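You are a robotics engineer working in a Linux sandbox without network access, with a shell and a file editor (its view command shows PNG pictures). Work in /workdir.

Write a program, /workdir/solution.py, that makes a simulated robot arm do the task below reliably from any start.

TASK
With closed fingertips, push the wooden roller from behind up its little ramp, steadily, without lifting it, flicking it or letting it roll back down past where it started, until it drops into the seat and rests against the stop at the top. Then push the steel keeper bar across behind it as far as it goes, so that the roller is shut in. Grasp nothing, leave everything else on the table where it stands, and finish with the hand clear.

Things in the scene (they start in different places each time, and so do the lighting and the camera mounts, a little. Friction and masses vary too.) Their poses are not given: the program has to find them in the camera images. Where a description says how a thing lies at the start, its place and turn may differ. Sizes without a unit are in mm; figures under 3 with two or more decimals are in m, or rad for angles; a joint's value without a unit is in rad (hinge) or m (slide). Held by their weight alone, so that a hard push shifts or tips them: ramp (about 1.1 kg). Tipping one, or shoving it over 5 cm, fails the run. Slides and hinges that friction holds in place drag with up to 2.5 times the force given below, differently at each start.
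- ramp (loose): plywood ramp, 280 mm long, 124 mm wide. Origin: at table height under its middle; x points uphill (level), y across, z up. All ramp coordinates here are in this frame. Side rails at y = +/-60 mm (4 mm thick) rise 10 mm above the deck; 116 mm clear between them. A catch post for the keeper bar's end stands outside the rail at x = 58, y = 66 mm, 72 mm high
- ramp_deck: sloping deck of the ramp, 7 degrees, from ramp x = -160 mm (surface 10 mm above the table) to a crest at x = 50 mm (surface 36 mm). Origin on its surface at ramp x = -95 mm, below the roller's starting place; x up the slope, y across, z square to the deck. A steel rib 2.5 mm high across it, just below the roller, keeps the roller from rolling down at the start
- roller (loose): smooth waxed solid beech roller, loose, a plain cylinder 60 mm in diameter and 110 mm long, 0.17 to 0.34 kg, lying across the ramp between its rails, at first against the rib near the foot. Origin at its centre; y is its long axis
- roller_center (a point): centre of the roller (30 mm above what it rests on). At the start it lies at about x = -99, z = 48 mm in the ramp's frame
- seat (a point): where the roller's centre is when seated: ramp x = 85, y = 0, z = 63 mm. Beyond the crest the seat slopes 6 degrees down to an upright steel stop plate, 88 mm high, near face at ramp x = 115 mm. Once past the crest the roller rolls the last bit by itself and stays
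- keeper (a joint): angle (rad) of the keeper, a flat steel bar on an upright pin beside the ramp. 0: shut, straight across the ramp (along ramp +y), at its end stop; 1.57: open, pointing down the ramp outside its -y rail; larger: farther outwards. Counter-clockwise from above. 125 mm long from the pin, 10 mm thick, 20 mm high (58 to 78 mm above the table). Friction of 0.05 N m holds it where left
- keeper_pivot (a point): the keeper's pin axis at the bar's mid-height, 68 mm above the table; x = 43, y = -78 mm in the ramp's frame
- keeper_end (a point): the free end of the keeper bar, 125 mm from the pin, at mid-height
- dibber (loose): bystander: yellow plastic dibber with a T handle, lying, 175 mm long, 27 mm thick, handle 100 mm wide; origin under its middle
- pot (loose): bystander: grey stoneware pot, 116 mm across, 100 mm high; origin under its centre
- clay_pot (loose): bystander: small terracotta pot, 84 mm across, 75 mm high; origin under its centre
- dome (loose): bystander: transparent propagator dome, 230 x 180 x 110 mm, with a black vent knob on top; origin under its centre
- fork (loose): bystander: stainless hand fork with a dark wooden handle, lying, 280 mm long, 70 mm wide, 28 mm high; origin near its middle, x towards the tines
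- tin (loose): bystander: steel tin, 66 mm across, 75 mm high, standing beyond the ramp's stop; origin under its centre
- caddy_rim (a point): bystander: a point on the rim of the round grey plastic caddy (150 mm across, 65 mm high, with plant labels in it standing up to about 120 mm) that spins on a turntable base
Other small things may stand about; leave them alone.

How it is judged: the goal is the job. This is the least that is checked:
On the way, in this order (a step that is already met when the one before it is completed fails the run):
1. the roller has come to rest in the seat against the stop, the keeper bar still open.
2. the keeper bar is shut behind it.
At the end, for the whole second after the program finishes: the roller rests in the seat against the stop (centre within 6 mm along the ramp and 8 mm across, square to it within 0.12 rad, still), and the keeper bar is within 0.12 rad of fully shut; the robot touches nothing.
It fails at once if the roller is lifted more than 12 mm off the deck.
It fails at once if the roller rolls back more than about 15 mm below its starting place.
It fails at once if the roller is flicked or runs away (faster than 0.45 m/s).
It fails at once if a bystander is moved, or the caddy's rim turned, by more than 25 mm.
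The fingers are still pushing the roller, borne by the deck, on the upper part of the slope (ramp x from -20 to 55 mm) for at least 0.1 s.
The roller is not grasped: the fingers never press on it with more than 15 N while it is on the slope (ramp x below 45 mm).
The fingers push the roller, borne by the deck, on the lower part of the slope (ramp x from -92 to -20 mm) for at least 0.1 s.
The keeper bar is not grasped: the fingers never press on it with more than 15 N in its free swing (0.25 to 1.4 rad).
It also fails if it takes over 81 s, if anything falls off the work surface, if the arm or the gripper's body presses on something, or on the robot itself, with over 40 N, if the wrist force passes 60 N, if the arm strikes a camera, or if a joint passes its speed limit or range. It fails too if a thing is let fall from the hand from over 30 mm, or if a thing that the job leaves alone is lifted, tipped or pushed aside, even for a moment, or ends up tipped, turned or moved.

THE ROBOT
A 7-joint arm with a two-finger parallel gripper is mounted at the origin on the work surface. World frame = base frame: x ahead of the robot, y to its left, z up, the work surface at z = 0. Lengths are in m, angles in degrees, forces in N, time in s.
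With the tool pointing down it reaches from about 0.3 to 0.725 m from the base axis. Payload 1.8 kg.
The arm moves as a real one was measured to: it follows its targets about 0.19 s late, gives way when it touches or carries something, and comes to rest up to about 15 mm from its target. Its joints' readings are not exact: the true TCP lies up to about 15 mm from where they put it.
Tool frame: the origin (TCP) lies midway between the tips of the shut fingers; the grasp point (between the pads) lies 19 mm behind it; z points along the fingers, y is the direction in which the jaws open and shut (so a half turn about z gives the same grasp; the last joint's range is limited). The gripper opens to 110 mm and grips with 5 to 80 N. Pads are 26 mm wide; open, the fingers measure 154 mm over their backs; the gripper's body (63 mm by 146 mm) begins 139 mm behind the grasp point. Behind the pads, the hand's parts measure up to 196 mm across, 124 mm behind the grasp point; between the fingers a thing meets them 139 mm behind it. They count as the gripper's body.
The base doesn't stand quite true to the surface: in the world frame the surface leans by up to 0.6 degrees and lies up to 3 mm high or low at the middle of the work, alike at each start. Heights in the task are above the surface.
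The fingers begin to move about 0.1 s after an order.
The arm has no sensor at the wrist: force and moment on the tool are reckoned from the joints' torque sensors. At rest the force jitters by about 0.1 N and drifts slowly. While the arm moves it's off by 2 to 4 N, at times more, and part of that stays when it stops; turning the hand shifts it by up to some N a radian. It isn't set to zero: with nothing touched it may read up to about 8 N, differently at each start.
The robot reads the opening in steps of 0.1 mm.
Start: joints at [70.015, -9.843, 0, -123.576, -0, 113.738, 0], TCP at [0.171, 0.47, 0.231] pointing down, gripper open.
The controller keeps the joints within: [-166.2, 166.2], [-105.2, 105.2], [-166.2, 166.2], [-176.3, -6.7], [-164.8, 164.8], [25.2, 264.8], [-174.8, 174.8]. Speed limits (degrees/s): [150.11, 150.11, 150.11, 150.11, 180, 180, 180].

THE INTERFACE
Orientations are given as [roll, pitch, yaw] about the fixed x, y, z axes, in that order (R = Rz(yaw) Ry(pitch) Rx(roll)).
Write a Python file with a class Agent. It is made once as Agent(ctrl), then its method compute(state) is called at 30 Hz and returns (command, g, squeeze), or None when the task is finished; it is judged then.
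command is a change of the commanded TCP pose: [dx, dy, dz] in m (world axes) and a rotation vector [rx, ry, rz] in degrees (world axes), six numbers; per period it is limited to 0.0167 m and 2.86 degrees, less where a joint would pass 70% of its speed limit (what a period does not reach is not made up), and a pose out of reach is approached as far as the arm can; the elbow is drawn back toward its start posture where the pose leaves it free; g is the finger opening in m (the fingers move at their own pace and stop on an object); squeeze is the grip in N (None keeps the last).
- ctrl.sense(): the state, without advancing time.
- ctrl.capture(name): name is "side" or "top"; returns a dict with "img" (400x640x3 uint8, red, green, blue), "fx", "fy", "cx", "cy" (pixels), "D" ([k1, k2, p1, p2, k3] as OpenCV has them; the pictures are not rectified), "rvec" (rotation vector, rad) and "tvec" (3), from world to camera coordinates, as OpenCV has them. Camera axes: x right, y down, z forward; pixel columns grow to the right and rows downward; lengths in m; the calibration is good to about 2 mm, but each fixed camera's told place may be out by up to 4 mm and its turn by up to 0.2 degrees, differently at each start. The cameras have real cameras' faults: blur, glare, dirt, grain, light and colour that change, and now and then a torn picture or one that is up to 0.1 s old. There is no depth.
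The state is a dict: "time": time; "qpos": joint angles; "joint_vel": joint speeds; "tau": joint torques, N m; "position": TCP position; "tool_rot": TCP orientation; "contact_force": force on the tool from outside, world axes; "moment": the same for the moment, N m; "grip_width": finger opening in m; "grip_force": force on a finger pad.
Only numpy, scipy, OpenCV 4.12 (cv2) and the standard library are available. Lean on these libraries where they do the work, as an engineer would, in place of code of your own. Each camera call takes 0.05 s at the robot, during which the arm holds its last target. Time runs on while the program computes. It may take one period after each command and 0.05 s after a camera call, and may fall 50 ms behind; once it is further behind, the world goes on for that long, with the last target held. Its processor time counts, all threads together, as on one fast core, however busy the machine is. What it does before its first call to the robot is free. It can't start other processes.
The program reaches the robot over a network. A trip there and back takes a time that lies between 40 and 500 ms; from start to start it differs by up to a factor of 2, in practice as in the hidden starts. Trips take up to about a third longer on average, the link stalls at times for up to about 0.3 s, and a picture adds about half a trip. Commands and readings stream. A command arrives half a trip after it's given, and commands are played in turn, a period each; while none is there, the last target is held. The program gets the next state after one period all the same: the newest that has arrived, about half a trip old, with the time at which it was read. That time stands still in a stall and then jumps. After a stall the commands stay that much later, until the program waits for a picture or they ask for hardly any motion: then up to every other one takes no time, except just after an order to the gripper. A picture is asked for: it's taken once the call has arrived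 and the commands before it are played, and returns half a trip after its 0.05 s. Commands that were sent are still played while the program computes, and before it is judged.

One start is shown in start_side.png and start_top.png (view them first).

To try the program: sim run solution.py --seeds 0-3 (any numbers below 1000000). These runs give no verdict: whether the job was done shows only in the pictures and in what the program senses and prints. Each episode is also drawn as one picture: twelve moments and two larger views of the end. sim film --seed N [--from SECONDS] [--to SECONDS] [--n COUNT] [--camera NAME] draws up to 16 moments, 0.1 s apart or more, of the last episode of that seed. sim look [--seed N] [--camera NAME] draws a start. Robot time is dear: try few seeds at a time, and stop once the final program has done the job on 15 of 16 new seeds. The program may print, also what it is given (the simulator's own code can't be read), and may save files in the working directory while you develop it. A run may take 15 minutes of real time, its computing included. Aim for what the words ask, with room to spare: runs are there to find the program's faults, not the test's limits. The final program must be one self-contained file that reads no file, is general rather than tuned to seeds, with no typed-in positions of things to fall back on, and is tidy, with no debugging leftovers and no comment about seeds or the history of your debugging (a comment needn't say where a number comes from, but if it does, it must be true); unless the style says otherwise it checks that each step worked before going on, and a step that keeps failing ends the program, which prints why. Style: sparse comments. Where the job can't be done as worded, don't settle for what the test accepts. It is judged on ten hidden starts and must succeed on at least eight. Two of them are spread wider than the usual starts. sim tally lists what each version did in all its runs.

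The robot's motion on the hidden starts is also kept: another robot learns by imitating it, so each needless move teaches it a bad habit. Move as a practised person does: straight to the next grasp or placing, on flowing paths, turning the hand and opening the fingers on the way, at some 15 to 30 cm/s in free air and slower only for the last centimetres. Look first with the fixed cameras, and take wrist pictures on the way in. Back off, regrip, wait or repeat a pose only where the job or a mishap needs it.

View /workdir/start_side.png

View /workdir/start_top.png

```bash
cd /workdir; ls -la; sim --help; sim run --help; sim look --help; sim film --help; nproc; python3 -c "import numpy,scipy,cv2;print(numpy.__version__,scipy.__version__,cv2.__version__)"; pip list 2>/dev/null
```

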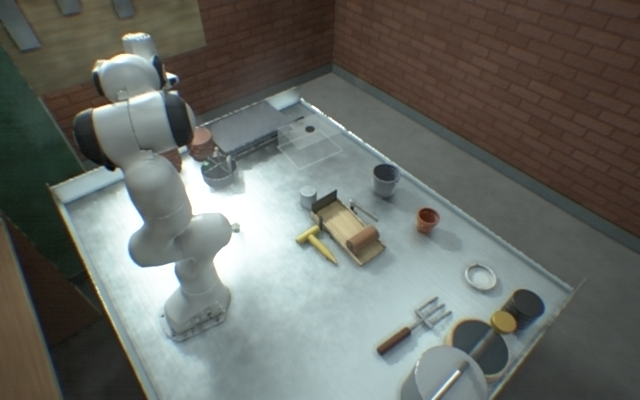

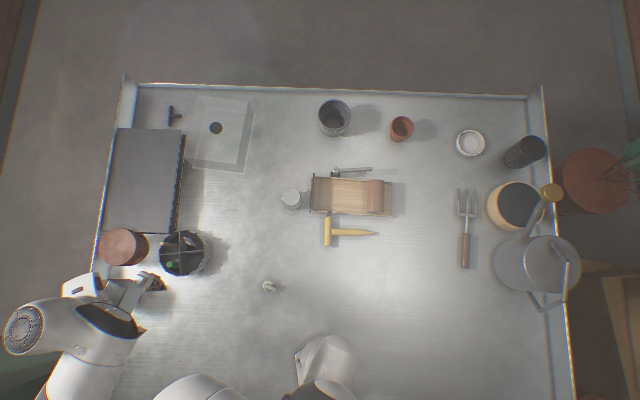

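```text
total 608
drwxr-xr-x  3 agent agent   4096 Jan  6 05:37 .
drwxr-xr-x 23 root  root    4096 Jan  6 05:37 ..
drwxr-xr-x  2 agent agent   4096 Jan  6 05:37 pics
-rw-r--r--  1 agent agent 298603 Jan  1  1970 start_side.png
-rw-r--r--  1 agent agent 309384 Jan  1  1970 start_top.png
usage: sim [-h] {run,look,film,tally} ...

positional arguments:
  {run,look,film,tally}

options:
  -h, --help            show this help message and exit
usage: sim run [-h] [--seeds SEEDS] [--film] program

positional arguments:
  program

options:
  -h, --help     show this help message and exit
  --seeds SEEDS
  --film
usage: sim look [-h] [--seed SEED] [--camera CAMERA]

options:
  -h, --help       show this help message and exit
  --seed SEED
  --camera CAMERA
usage: sim film [-h] [--seed SEED] [--from START] [--to STOP] [--n N]
                [--camera CAMERA]

options:
  -h, --help       show this help message and exit
  --seed SEED
  --from START
  --to STOP
  --n N
  --camera CAMERA
4
2.3.5 1.16.1 4.12.0
```

```bash
cd /workdir; mkdir -p data; cat > grab.py <<'E'
import numpy as np, pickle, time, os
class Agent:
    def __init__(s, ctrl):
        s.c=ctrl
    def compute(s, st):
        out={'st':st,'caps':[]}
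        for i in range(3):
            for n in ('top','side'):
                out['caps'].append((n,s.c.capture(n)))
                print(n, s.c.sense()['time'])
        k=len([f for f in os.listdir('/workdir/data') if f.startswith('g')])
        pickle.dump(out,open('/workdir/data/g_%d.pkl'%int(time.time()*1000),'wb'))
        print(st)
        for n,c in out['caps'][:2]: print(n,{k:v for k,v in c.items() if k!='img'})
        return None
E
sim run grab.py --seeds 0-1; ls data pics; sim look --seed 2; sim tally
```

```text
seed 0: ran (2.6 s)
  peaks (forces smoothed over 0.04 s; joint_speed as a share of its limit): {'wrist_N': 0.04, 'joint_speed': 0.0}
  printed:
    top 0.1583
    side 0.3833
    top 0.5917
    side 0.8083
    top 1.0333
    side 1.25
    {'time': 0.0, 'qpos': array([ 7.00138519e+01, -9.91003744e+00, -2.45099002e-02, -1.23530959e+02,
           -5.59650841e-06,  1.13756556e+02,  2.16532475e-03]), 'joint_vel': array([-0.1243057 , -0.05658476, -0.11129637,  0.01045196,  0.06282816,
            0.17170875,  0.01897561]), 'tau': array([  0.92464102, -29.17548209,   0.73726885,  25.97917353,
             1.17257874,   2.07469442,  -0.21354434]), 'position': array([0.17129033, 0.47037504, 0.23211805]), 'tool_rot': array([-1.79995782e+02, -1.35633573e-01,  6.99875347e+01]), 'contact_force': array([ 2.28049165,  2.94945355, -4.8488808 ]), 'moment': array([ 0.35172847, -0.5971675 , -0.19965563]), 'grip_force': 0.0, 'grip_width': 0.11049400000000001}
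    top {'fx': 341.71111111111117, 'fy': 341.71111111111117, 'cx': 319.5, 'cy': 199.5, 'D': array([0., 0., 0., 0., 0.]), 'rvec': array([ 2.12776149, -2.10201671,  0.21014648]), 'tvec': array([0.03194442, 0.50696603, 1.12233571])}
    side {'fx': 366.47777777777776, 'fy': 366.47777777777776, 'cx': 319.5, 'cy': 199.5, 'D': array([-0.05,  0.06,  0.  ,  0.  ,  0.  ]), 'rvec': array([ 2.2647871 , -0.90671601,  0.33804004]), 'tvec': array([-0.34207779,  0.32495193,  1.18648131])}
seed 1: ran (2.38 s)
  peaks (forces smoothed over 0.04 s; joint_speed as a share of its limit): {'wrist_N': 0.04, 'joint_speed': 0.0}
  printed:
    top 0.1333
    side 0.325
    top 0.5
    side 0.675
    top 0.8583
    side 1.0333
    {'time': 0.0, 'qpos': array([ 7.00152447e+01, -9.90876109e+00, -2.64521645e-02, -1.23532345e+02,
            3.87828262e-04,  1.13760240e+02, -5.87477442e-04]), 'joint_vel': array([-0.10614797, -0.01047064,  0.12560643,  0.11787217,  0.07841487,
            0.07745598,  0.0545499 ]), 'tau': array([  1.03441812, -27.11059121,   0.92863482,  26.35664203,
             0.79898345,   3.25942765,  -0.21362117]), 'position': array([0.17129558, 0.47038357, 0.23210115]), 'tool_rot': array([-1.79995094e+02, -1.36654778e-01,  6.99896074e+01]), 'contact_force': array([ 0.04314047, -3.83397398, -1.27792876]), 'moment': array([-0.18219907,  0.05288873, -0.19129808]), 'grip_force': 0.0, 'grip_width': 0.11049400000000001}
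    top {'fx': 341.71111111111117, 'fy': 341.71111111111117, 'cx': 319.5, 'cy': 199.5, 'D': array([0., 0., 0., 0., 0.]), 'rvec': array([ 1.97718204, -2.24746303,  0.2305864 ]), 'tvec': array([0.09231905, 0.50392868, 1.10395994])}
    side {'fx': 366.47777777777776, 'fy': 366.47777777777776, 'cx': 319.5, 'cy': 199.5, 'D': array([-0.05,  0.06,  0.  ,  0.  ,  0.  ]), 'rvec': array([ 2.28039138, -0.86225348,  0.32683192]), 'tvec': array([-0.34052035,  0.31813611,  1.18442026])}
2 run
data:
g_1799213843767.pkl
g_1799213844126.pkl

pics:
picture: /workdir/pics/look_1.png
version 1, grab.py: 2 runs, on seeds 0-1; peak wrist force 0 N, highest fall 0 mm, largest shift of a thing to be left alone 0 mm
The program as it stands hasn't run.
```

View /workdir/pics/look_1.png

```bash
cd /workdir; cat > v.py <<'E'
import pickle,glob,cv2,numpy as np
rows=[]
for f in sorted(glob.glob('data/g_*')):
    d=pickle.load(open(f,'rb'))
    r=[]
    for n in('top','side'):
        cs=[c for m,c in d['caps'] if m==n]
        c=cs[0]
        R=cv2.Rodrigues(c['rvec'])[0]; print(n,-R.T@c['tvec'])
        p=cv2.projectPoints(np.array([[.55,-.06,0.03]]),c['rvec'],c['tvec'],np.array([[c['fx'],0,c['cx']],[0,c['fy'],c['cy']],[0,0,1]]),c['D'])[0].ravel().astype(int)
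        im=c['img'][p[1]-55:p[1]+55,p[0]-75:p[0]+75,::-1]
        r.append(cv2.resize(im,None,fx=6,fy=6,interpolation=cv2.INTER_CUBIC))
    rows.append(np.hstack(r))
cv2.imwrite('v.png',np.vstack(rows))
E
python3 v.py; python3 -c "
import cv2;print(cv2.imread('/workdir/pics/look_1.png').shape)"
```

View /workdir/v.png

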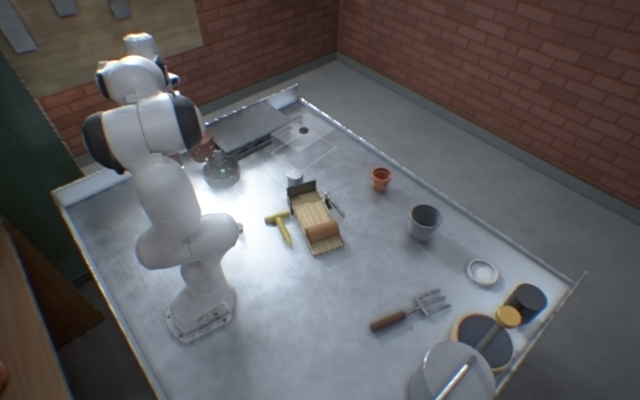

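```text
top [0.27490164 0.05390851 1.18436372]
side [-0.10830167 -0.6415275   1.09395122]
top [0.27298158 0.0339505  1.2008334 ]
side [-0.12474714 -0.63918004  1.09828771]
(400, 640, 3)
```

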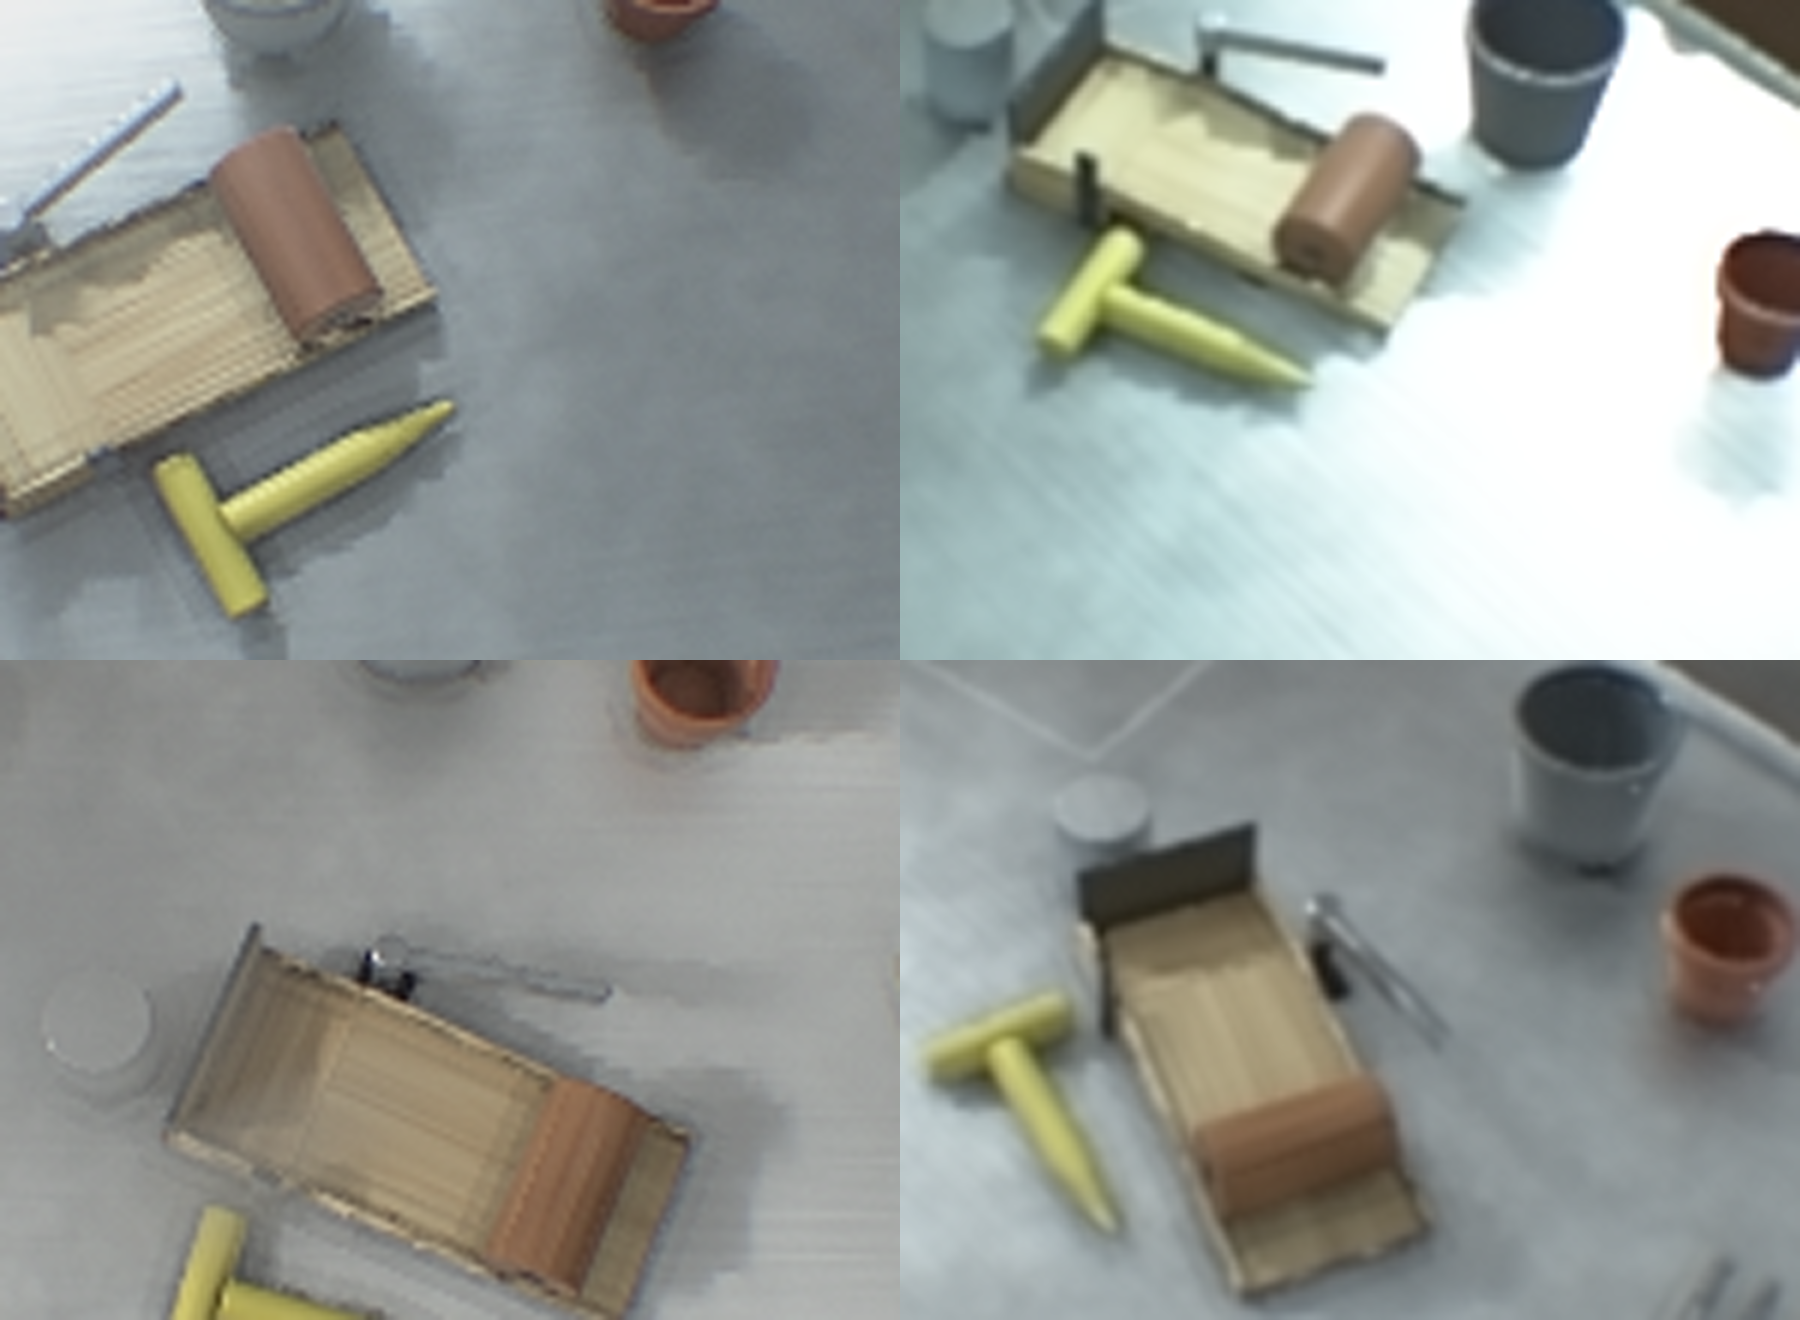

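```bash
cd /workdir; for s in $(seq 3 22); do sim look --seed $s --camera top; done | tail -2; python3 - <<'E'
import cv2,numpy as np
ims=[cv2.resize(cv2.imread(f'/workdir/pics/look_{i}.png')[70:290,210:490],None,fx=1.4,fy=1.4) for i in range(2,22)]
cv2.imwrite('v.png',np.vstack([np.hstack(ims[i:i+5]) for i in range(0,20,5)]))
E
```

View /workdir/v.png

```text
picture: /workdir/pics/look_20.png
picture: /workdir/pics/look_21.png
```

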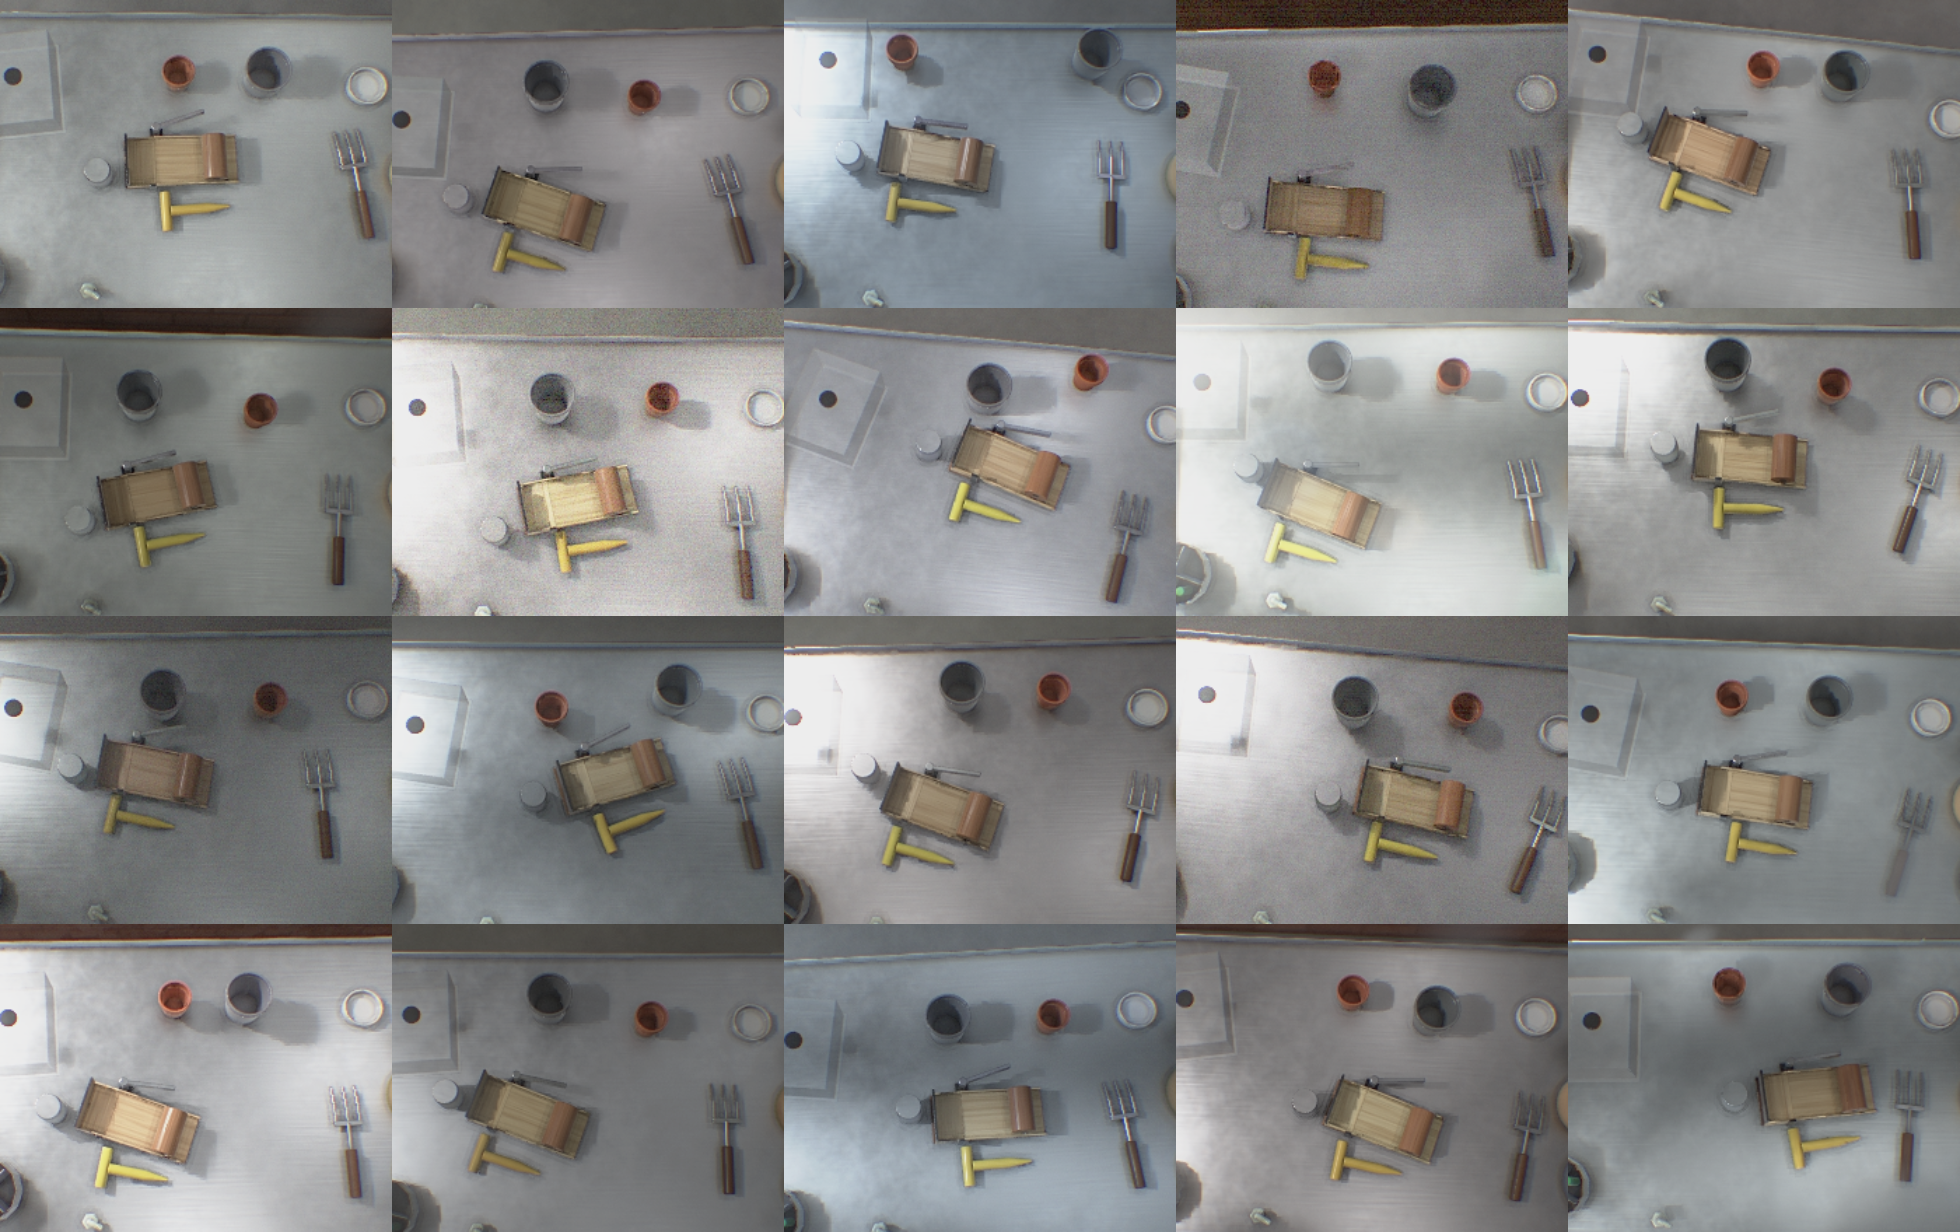

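```bash
cd /workdir; sed -i 's/range(3)/range(1)/; /print/d' grab.py; sim run grab.py --seeds 5-6 | grep ran;  sim run grab.py --seeds 9-14 | grep ran; sim run grab.py --seeds 22 | grep ran; cat > v.py <<'E'
import pickle,glob,cv2,numpy as np
rows=[]
for f in sorted(glob.glob('data/g_*'))[2:]:
    d=pickle.load(open(f,'rb'))
    r=[]
    for n in('top','side'):
        cs=[c for m,c in d['caps'] if m==n]
        c=cs[0]
        p=cv2.projectPoints(np.array([[.55,0,0.03]]),c['rvec'],c['tvec'],np.array([[c['fx'],0,c['cx']],[0,c['fy'],c['cy']],[0,0,1]]),c['D'])[0].ravel().astype(int)
        im=c['img'][p[1]-55:p[1]+55,p[0]-80:p[0]+80,::-1]
        r.append(cv2.resize(im,None,fx=4,fy=4,interpolation=cv2.INTER_CUBIC))
    rows.append(r[1])
cv2.imwrite('v.png',np.vstack([np.hstack(rows[i:i+3]) for i in (0,3,6)]))
E
python3 v.py
```

View /workdir/v.png

```text
seed 5: ran (1.87 s)
seed 6: ran (1.72 s)
seed 9: ran (1.65 s)
seed 10: ran (1.67 s)
seed 11: ran (1.75 s)
seed 12: ran (1.66 s)
seed 13: ran (1.78 s)
seed 14: ran (1.86 s)
seed 22: ran (1.67 s)
```

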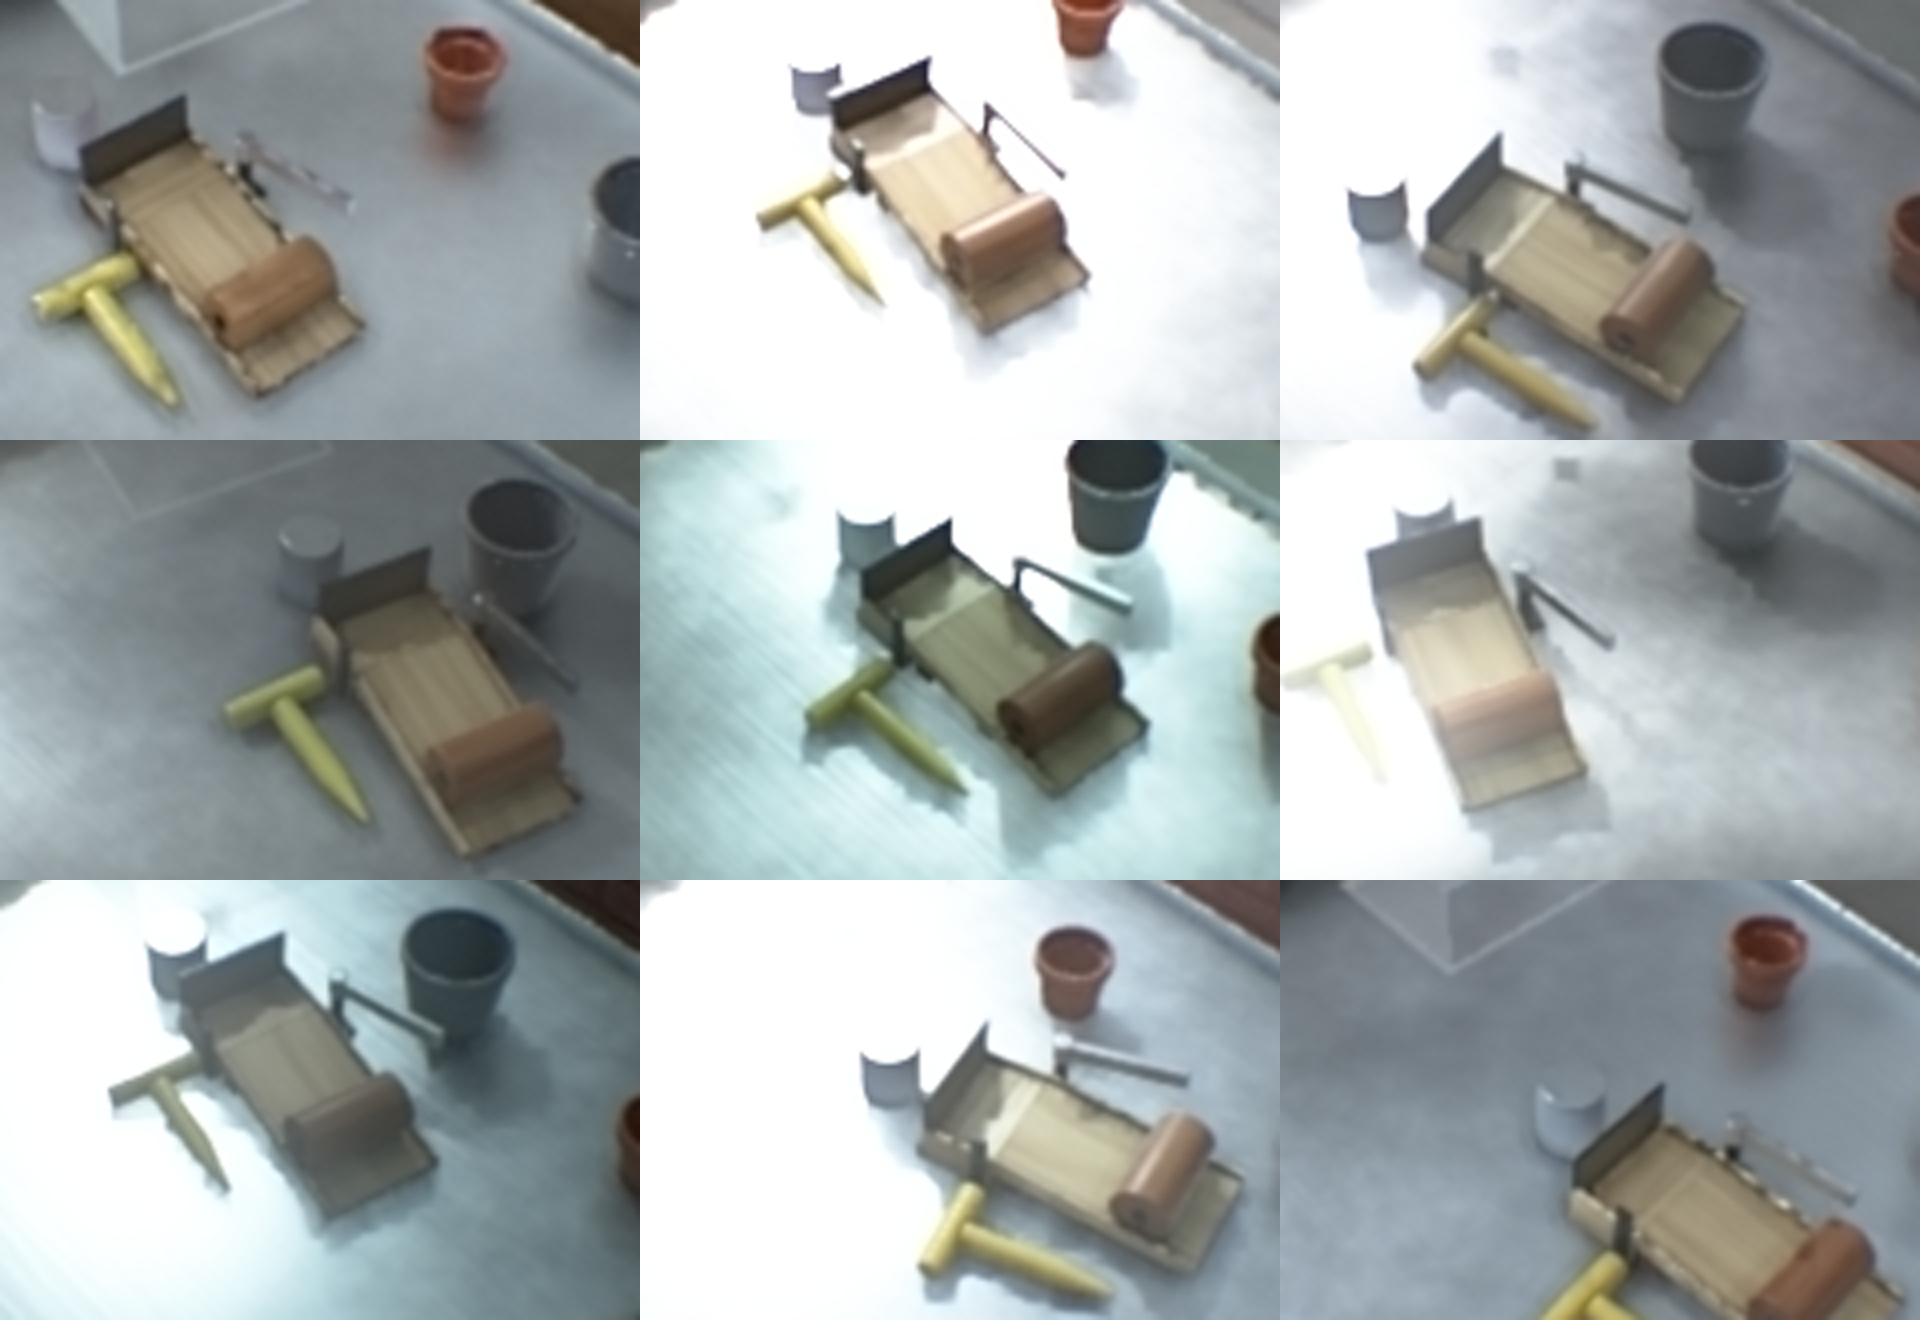

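```bash
cd /workdir; cat > vis.py <<'E'
import cv2
import numpy as np
from scipy.optimize import minimize
from scipy.spatial.transform import Rotation

cv2.setNumThreads(1)

# Ramp frame, metres.
SLOPE = np.radians(7)
FOOT_X, CREST_X, STOP_X, END_X = -0.160, 0.050, 0.115, 0.120
HALF_WIDTH, RAIL_HEIGHT, STOP_TOP = 0.062, 0.010, 0.088
ROLLER_R, ROLLER_HALF = 0.030, 0.055
ROLLER_START_X, SEAT_X = -0.099, 0.085
PIVOT = np.array([0.043, -0.078, 0.068])
BAR_LENGTH, BAR_HALF_THICK, BAR_HALF_HEIGHT = 0.125, 0.005, 0.010


def deck_z(x):
    return np.interp(x, [FOOT_X, CREST_X, END_X], [0.010, 0.0358, 0.0284])


def rot_z(angle):
    c, s = np.cos(angle), np.sin(angle)
    return np.array([[c, -s, 0], [s, c, 0], [0, 0, 1]])


def to_world(pose, points):
    """pose is the ramp's [x, y, z, yaw]."""
    return np.asarray(points) @ rot_z(pose[3]).T + pose[:3]


def to_ramp(pose, points):
    return (np.asarray(points) - pose[:3]) @ rot_z(pose[3])


class View:
    def __init__(self, shot):
        self.shot = shot
        self.R = cv2.Rodrigues(np.asarray(shot["rvec"], float))[0]
        self.t = np.asarray(shot["tvec"], float).ravel()
        self.eye = -self.R.T @ self.t
        rgb = shot["img"].astype(np.float32)
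        self.log = np.log(cv2.GaussianBlur(rgb, (0, 0), 0.6) + 20)

    def project(self, points):
        s = self.shot
        p = points @ self.R.T + self.t
        uv = p[..., :2] / p[..., 2:]
        r2 = (uv * uv).sum(-1, keepdims=True)
        k1, k2, _, _, k3 = s["D"]
        return uv * (1 + r2 * (k1 + r2 * (k2 + r2 * k3))) * [s["fx"], s["fy"]] + [s["cx"], s["cy"]]

    def sample(self, pixels, image=None):
        image = self.log if image is None else image
        flat = pixels.reshape(-1, pixels.shape[-2], 2).astype(np.float32)
        out = cv2.remap(image, flat, None, cv2.INTER_LINEAR, borderMode=cv2.BORDER_REPLICATE)
        return out.reshape(pixels.shape[:-1] + image.shape[2:])


def rough_ramp_poses(views, count=3):
    """Match the ramp's colours (tan deck, redder roller, grey around) on a map of the table."""
    cell, half = 0.005, 38
    xs, ys = np.arange(0.10, 1.0, cell), np.arange(-0.55, 0.55, cell)
    grid = np.stack(np.meshgrid(xs, ys, [0.035]), -1)[:, :, 0]
    maps = []
    for view in views:
        r, g, b = np.moveaxis(view.sample(view.project(grid)), -1, 0)
        chroma = np.dstack([(r + g) / 2 - b, r - g])
        chroma -= np.median(chroma, (0, 1))
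        maps.append(np.clip(chroma, -0.05, [0.3, 0.25]).astype(np.float32))
    table = np.mean(maps, 0)
    u, v = np.meshgrid(*[np.arange(-half, half + 1) * cell] * 2)
    found = []
    for yaw in np.radians(np.arange(0, 360, 6)):
        x, y = u * np.cos(yaw) + v * np.sin(yaw), v * np.cos(yaw) - u * np.sin(yaw)
        outside = np.maximum(np.maximum(FOOT_X - x, x - END_X), abs(y) - HALF_WIDTH)
        body, ring = outside < 0, (outside > 0.003) & (outside < 0.025)
        roller = body & (abs(x - ROLLER_START_X) < ROLLER_R)
        deck = body & ~roller
        template = np.dstack([body / body.sum() - ring / ring.sum(), roller / roller.sum() - deck / deck.sum()])
        score = cv2.matchTemplate(table, template.astype(np.float32), cv2.TM_CCORR)
        _, best, _, (i, j) = cv2.minMaxLoc(score)
        found.append((best, np.array([xs[i + half], ys[j + half], 0, yaw])))
    found.sort(key=lambda f: -f[0])
    return found


def roller_centre(x):
    return np.array([x, 0, deck_z(x) + ROLLER_R * 1.007])


def hidden(points, eye, roller_x):
    """Whether the ramp's body, its stop or the roller lies between points and the eye (ramp frame)."""
    ray = eye - points
    ray /= np.linalg.norm(ray, axis=-1, keepdims=True)
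    p = points[..., None, :] + ray[..., None, :] * np.arange(0.003, 0.1, 0.002)[:, None]
    x, y, z = np.moveaxis(p, -1, 0)
    over = (x > FOOT_X) & (x < END_X) & (abs(y) < HALF_WIDTH)
    top = np.where(x > STOP_X, STOP_TOP, deck_z(x) + RAIL_HEIGHT * (abs(y) > HALF_WIDTH - 0.004))
    centre = roller_centre(roller_x)
    roller = (np.hypot(x - centre[0], z - centre[2]) < ROLLER_R - 0.001) & (abs(y) < ROLLER_HALF)
    return ((over & (z < top - 0.001)) | roller).any(-1)


def pieces(corners, length=0.03):
    """Cut a polyline into short runs of six points."""
    runs = []
    for a, b in zip(np.array(corners[:-1], float), np.array(corners[1:], float)):
        n = max(1, round(np.linalg.norm(b - a) / length))
        runs += list((a + (b - a) * ((np.arange(6 * n) + 0.5) / (6 * n))[:, None]).reshape(n, 6, 3))
    return runs


def roller_outline(eye, x):
    centre = roller_centre(x)
    d = eye - centre
    facing = np.arctan2(d[2], d[0])
    runs = []
    for a in (facing - np.pi / 2, facing + np.pi / 2):
        p = centre + ROLLER_R * np.array([np.cos(a), 0, np.sin(a)])
        runs += pieces([p - [0, ROLLER_HALF, 0], p + [0, ROLLER_HALF, 0]])
    a = facing + np.linspace(-np.pi / 2, np.pi / 2, 18)
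    for y in (-ROLLER_HALF, ROLLER_HALF):
        runs += list((centre + np.c_[ROLLER_R * np.cos(a), np.full(18, y), ROLLER_R * np.sin(a)]).reshape(3, 6, 3))
    return runs


def ramp_outline(eye, roller_x):
    w = HALF_WIDTH
    runs = roller_outline(eye, roller_x)
    for y in (-w, w):
        if eye[1] * np.sign(y) > w + 0.1:
            runs += pieces([[FOOT_X, y, 0], [END_X, y, 0]])
        else:
            runs += pieces([[x, y, deck_z(x) + RAIL_HEIGHT] for x in (FOOT_X, CREST_X, STOP_X)])
    z = 0 if eye[0] < FOOT_X - 0.1 else deck_z(FOOT_X)
    runs += pieces([[FOOT_X, -w, z], [FOOT_X, w, z]])
    low = deck_z(STOP_X)
    runs += pieces([[STOP_X, -w, low], [STOP_X, w, low]])
    runs += pieces([[END_X, -w, STOP_TOP], [END_X, w, STOP_TOP]])
    for y in (-w, w):
        runs += pieces([[STOP_X + 0.002, y, low + RAIL_HEIGHT], [STOP_X + 0.002, y, STOP_TOP]])
    runs = np.array(runs)
    return runs[hidden(runs, eye, roller_x).sum(1) < 2]


def edge_strength(view, runs, reach=0.8):
    """Colour step across each run of world points, squashed to 0..1."""
    px = view.project(runs)
    along = np.gradient(px, axis=-2)
    size = np.linalg.norm(along, axis=-1, keepdims=True)
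    normal = along[..., ::-1] * [reach, -reach] / (size + 1e-9)
    step = (view.sample(px + normal) - view.sample(px - normal)).mean(-2)
    grey = step.mean(-1, keepdims=True)
    step = np.linalg.norm(grey + 3 * (step - grey), axis=-1)
    return step / (step + 0.3) * np.minimum(1, size.mean((-1, -2)))


def climb(score, start, scale):
    start, scale = np.asarray(start, float), np.asarray(scale, float)
    simplex = np.vstack([np.zeros(len(start)), np.eye(len(start))])
    fit = minimize(lambda d: -score(start + d * scale), simplex[0], method="Nelder-Mead",
                   options={"initial_simplex": simplex, "xatol": 0.05, "fatol": 1e-3})
    return start + fit.x * scale, -fit.fun


def fit_ramp(views, pose, roller_x=ROLLER_START_X, reaches=(3, 1.6, 0.8)):
    models = [ramp_outline(to_ramp(pose, v.eye), roller_x) for v in views]
    for reach in reaches:
        def score(p):
            at = np.array([p[0], p[1], pose[2], p[2]])
            return np.mean([edge_strength(v, to_world(at, m), reach).mean() for v, m in zip(views, models)])
        p, quality = climb(score, pose[[0, 1, 3]], np.array([0.002, 0.002, 0.015]) * reach)
        pose = np.array([p[0], p[1], pose[2], p[2]])
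    return pose, quality


def bar_point(angle, radius, behind=0.0):
    """A point at the bar's mid-height; behind is measured from its centre line, on the opening side."""
    return PIVOT + rot_z(angle) @ [-behind, radius, 0]


def keeper_scores(view, pose, angles):
    eye = to_ramp(pose, view.eye)
    scores = []
    for a in angles:
        side = np.sign((rot_z(a).T @ (eye - PIVOT))[0])
        runs = []
        for behind, dz in ((side, 1), (-side, 1), (-side, -1)):
            runs += pieces([bar_point(a, r, behind * BAR_HALF_THICK) + [0, 0, dz * BAR_HALF_HEIGHT] for r in (0.03, BAR_LENGTH)], 0.045)
        scores.append(runs)
    return edge_strength(view, to_world(pose, np.array(scores))).mean(-1)
E
cat > t1.py <<'E'
import pickle,glob,time
from vis import *
np.set_printoptions(precision=4,suppress=True,linewidth=160)
tiles=[]
def tile(v,pose,pts,k=5):
    c=v.project(to_world(pose,[-.02,-.02,.04])).astype(int); o=c-[58,45]
    im=cv2.resize(v.shot['img'][o[1]:o[1]+90,o[0]:o[0]+116,::-1],None,fx=k,fy=k,interpolation=cv2.INTER_CUBIC)
    for p in v.project(pts).reshape(-1,2): cv2.circle(im,tuple(((p-o+.5)*k).astype(int)),1,(0,0,255),-1)
    return im
if __name__=='__main__':
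  for f in sorted(glob.glob('data/g_*')):
    d=pickle.load(open(f,'rb'))
    t=time.process_time()
    V=[View(c) for n,c in d['caps'][:2]]
    r=rough_ramp_poses(V); t1=time.process_time()
    flip=max(s for s,p in r if np.cos(p[3]-r[0][1][3])<.5)
    pose,q=fit_ramp(V,r[0][1]); t2=time.process_time()
    ps=[fit_ramp([v],pose,reaches=(1.6,.8)) for v in V]
    A=np.arange(1.3,2.4,.01)
    ks=[keeper_scores(v,p[0],A) for v,p in zip(V,ps)]
    print('%.2f %.2f'%(r[0][0],flip),r[0][1]-pose,pose,'%.2f'%q,[(p[0]-pose)[[0,1,3]]*1000 for p in ps],[A[k.argmax()].round(2) for k in ks],'%.2f %.2f'%(t1-t,t2-t1))
    a=A[sum(ks).argmax()]
    for v,p in zip(V,ps):
        m=ramp_outline(to_ramp(pose,v.eye),ROLLER_START_X).reshape(-1,3)
        m=np.vstack([m]+[bar_point(a,r) for r in np.linspace(0,.125,6)])
        tiles.append(tile(v,pose,to_world(p[0],m),4))
  tiles+=[tiles[0]*0]*(-len(tiles)%4)
  cv2.imwrite('v.png',np.vstack([np.hstack(tiles[i:i+4]) for i in range(0,len(tiles),4)]))
E
python3 t1.py
```

View /workdir/v.png

```text
0.29 0.23 [ 0.0038  0.0018  0.     -0.0593] [0.5812 0.1132 0.     1.9442] 0.48 [array([ 2.2407,  4.1882, -9.0468]), array([ -0.3872,  -4.6979, -14.2992])] [np.float64(1.73), np.float64(1.78)] 0.15 0.03
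0.32 0.27 [-0.0012 -0.0002  0.     -0.0153] [ 0.4762 -0.0298  0.      1.1672] 0.44 [array([0.8855, 1.0003, 4.0651]), array([-7.0447, -4.8036, -8.8918])] [np.float64(1.3), np.float64(1.33)] 0.15 0.03
0.30 0.26 [ 0.0024 -0.0005  0.      0.0015] [0.4576 0.0605 0.     1.4646] 0.51 [array([ 0.9099, -0.0421, -2.324 ]), array([-0.4919,  0.5785, -2.1045])] [np.float64(1.31), np.float64(1.31)] 0.16 0.04
0.27 0.23 [-0.0023  0.0016  0.     -0.0262] [0.5723 0.0484 0.     1.3876] 0.47 [array([0.6776, 0.6019, 0.1671]), array([-2.7247, -2.1349,  2.0833])] [np.float64(1.61), np.float64(1.55)] 0.15 0.03
0.28 0.22 [ 0.001  -0.0001  0.     -0.026 ] [ 0.499  -0.0099  0.      1.8062] 0.45 [array([  4.1886,   0.7612, -19.3483]), array([ -8.5205,  -2.5179, -25.3663])] [np.float64(1.3), np.float64(1.62)] 0.16 0.04
0.29 0.25 [ 0.0029  0.0037  0.     -0.0244] [ 0.6021 -0.0937  0.      1.281 ] 0.45 [array([-0.1687, -0.1951, -2.0046]), array([ 0.1378,  1.1466, 41.3499])] [np.float64(1.73), np.float64(1.3)] 0.16 0.04
0.32 0.25 [-0.0025  0.0023  0.     -0.0418] [ 0.5825 -0.0023  0.      1.5079] 0.53 [array([ 0.7359,  1.5484, -3.4367]), array([-2.695 , -2.6707,  4.2007])] [np.float64(1.3), np.float64(1.87)] 0.15 0.03
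0.21 0.21 [-0.0135 -0.0052  0.      0.0455] [ 0.7885 -0.1498  0.      1.7348] 0.19 [array([ -2.8461,   0.2357, -74.8157]), array([-2.4995, -2.5507, 94.2981])] [np.float64(1.93), np.float64(1.97)] 0.15 0.03
0.24 0.23 [ 0.0021 -0.0118  0.      0.1512] [ 0.7329 -0.1382  0.      1.5243] 0.25 [array([ 0.5608, -1.2445,  4.8613]), array([ -0.7508,   3.282 , -18.5904])] [np.float64(1.82), np.float64(2.38)] 0.16 0.05
0.26 0.23 [-0.0027 -0.0011  0.      0.0242] [ 0.5827 -0.0989  0.      1.8608] 0.44 [array([ 0.8272,  1.7703, -6.1302]), array([-3.5889, -5.0797,  2.0311])] [np.float64(1.3), np.float64(1.81)] 0.15 0.03
0.31 0.25 [ 0.0009  0.0041  0.     -0.0085] [ 0.5241 -0.1741  0.      1.684 ] 0.49 [array([ 0.0286,  0.5659, -1.0676]), array([-1.4336, -0.7973,  6.792 ])] [np.float64(1.3), np.float64(1.65)] 0.16 0.04
```

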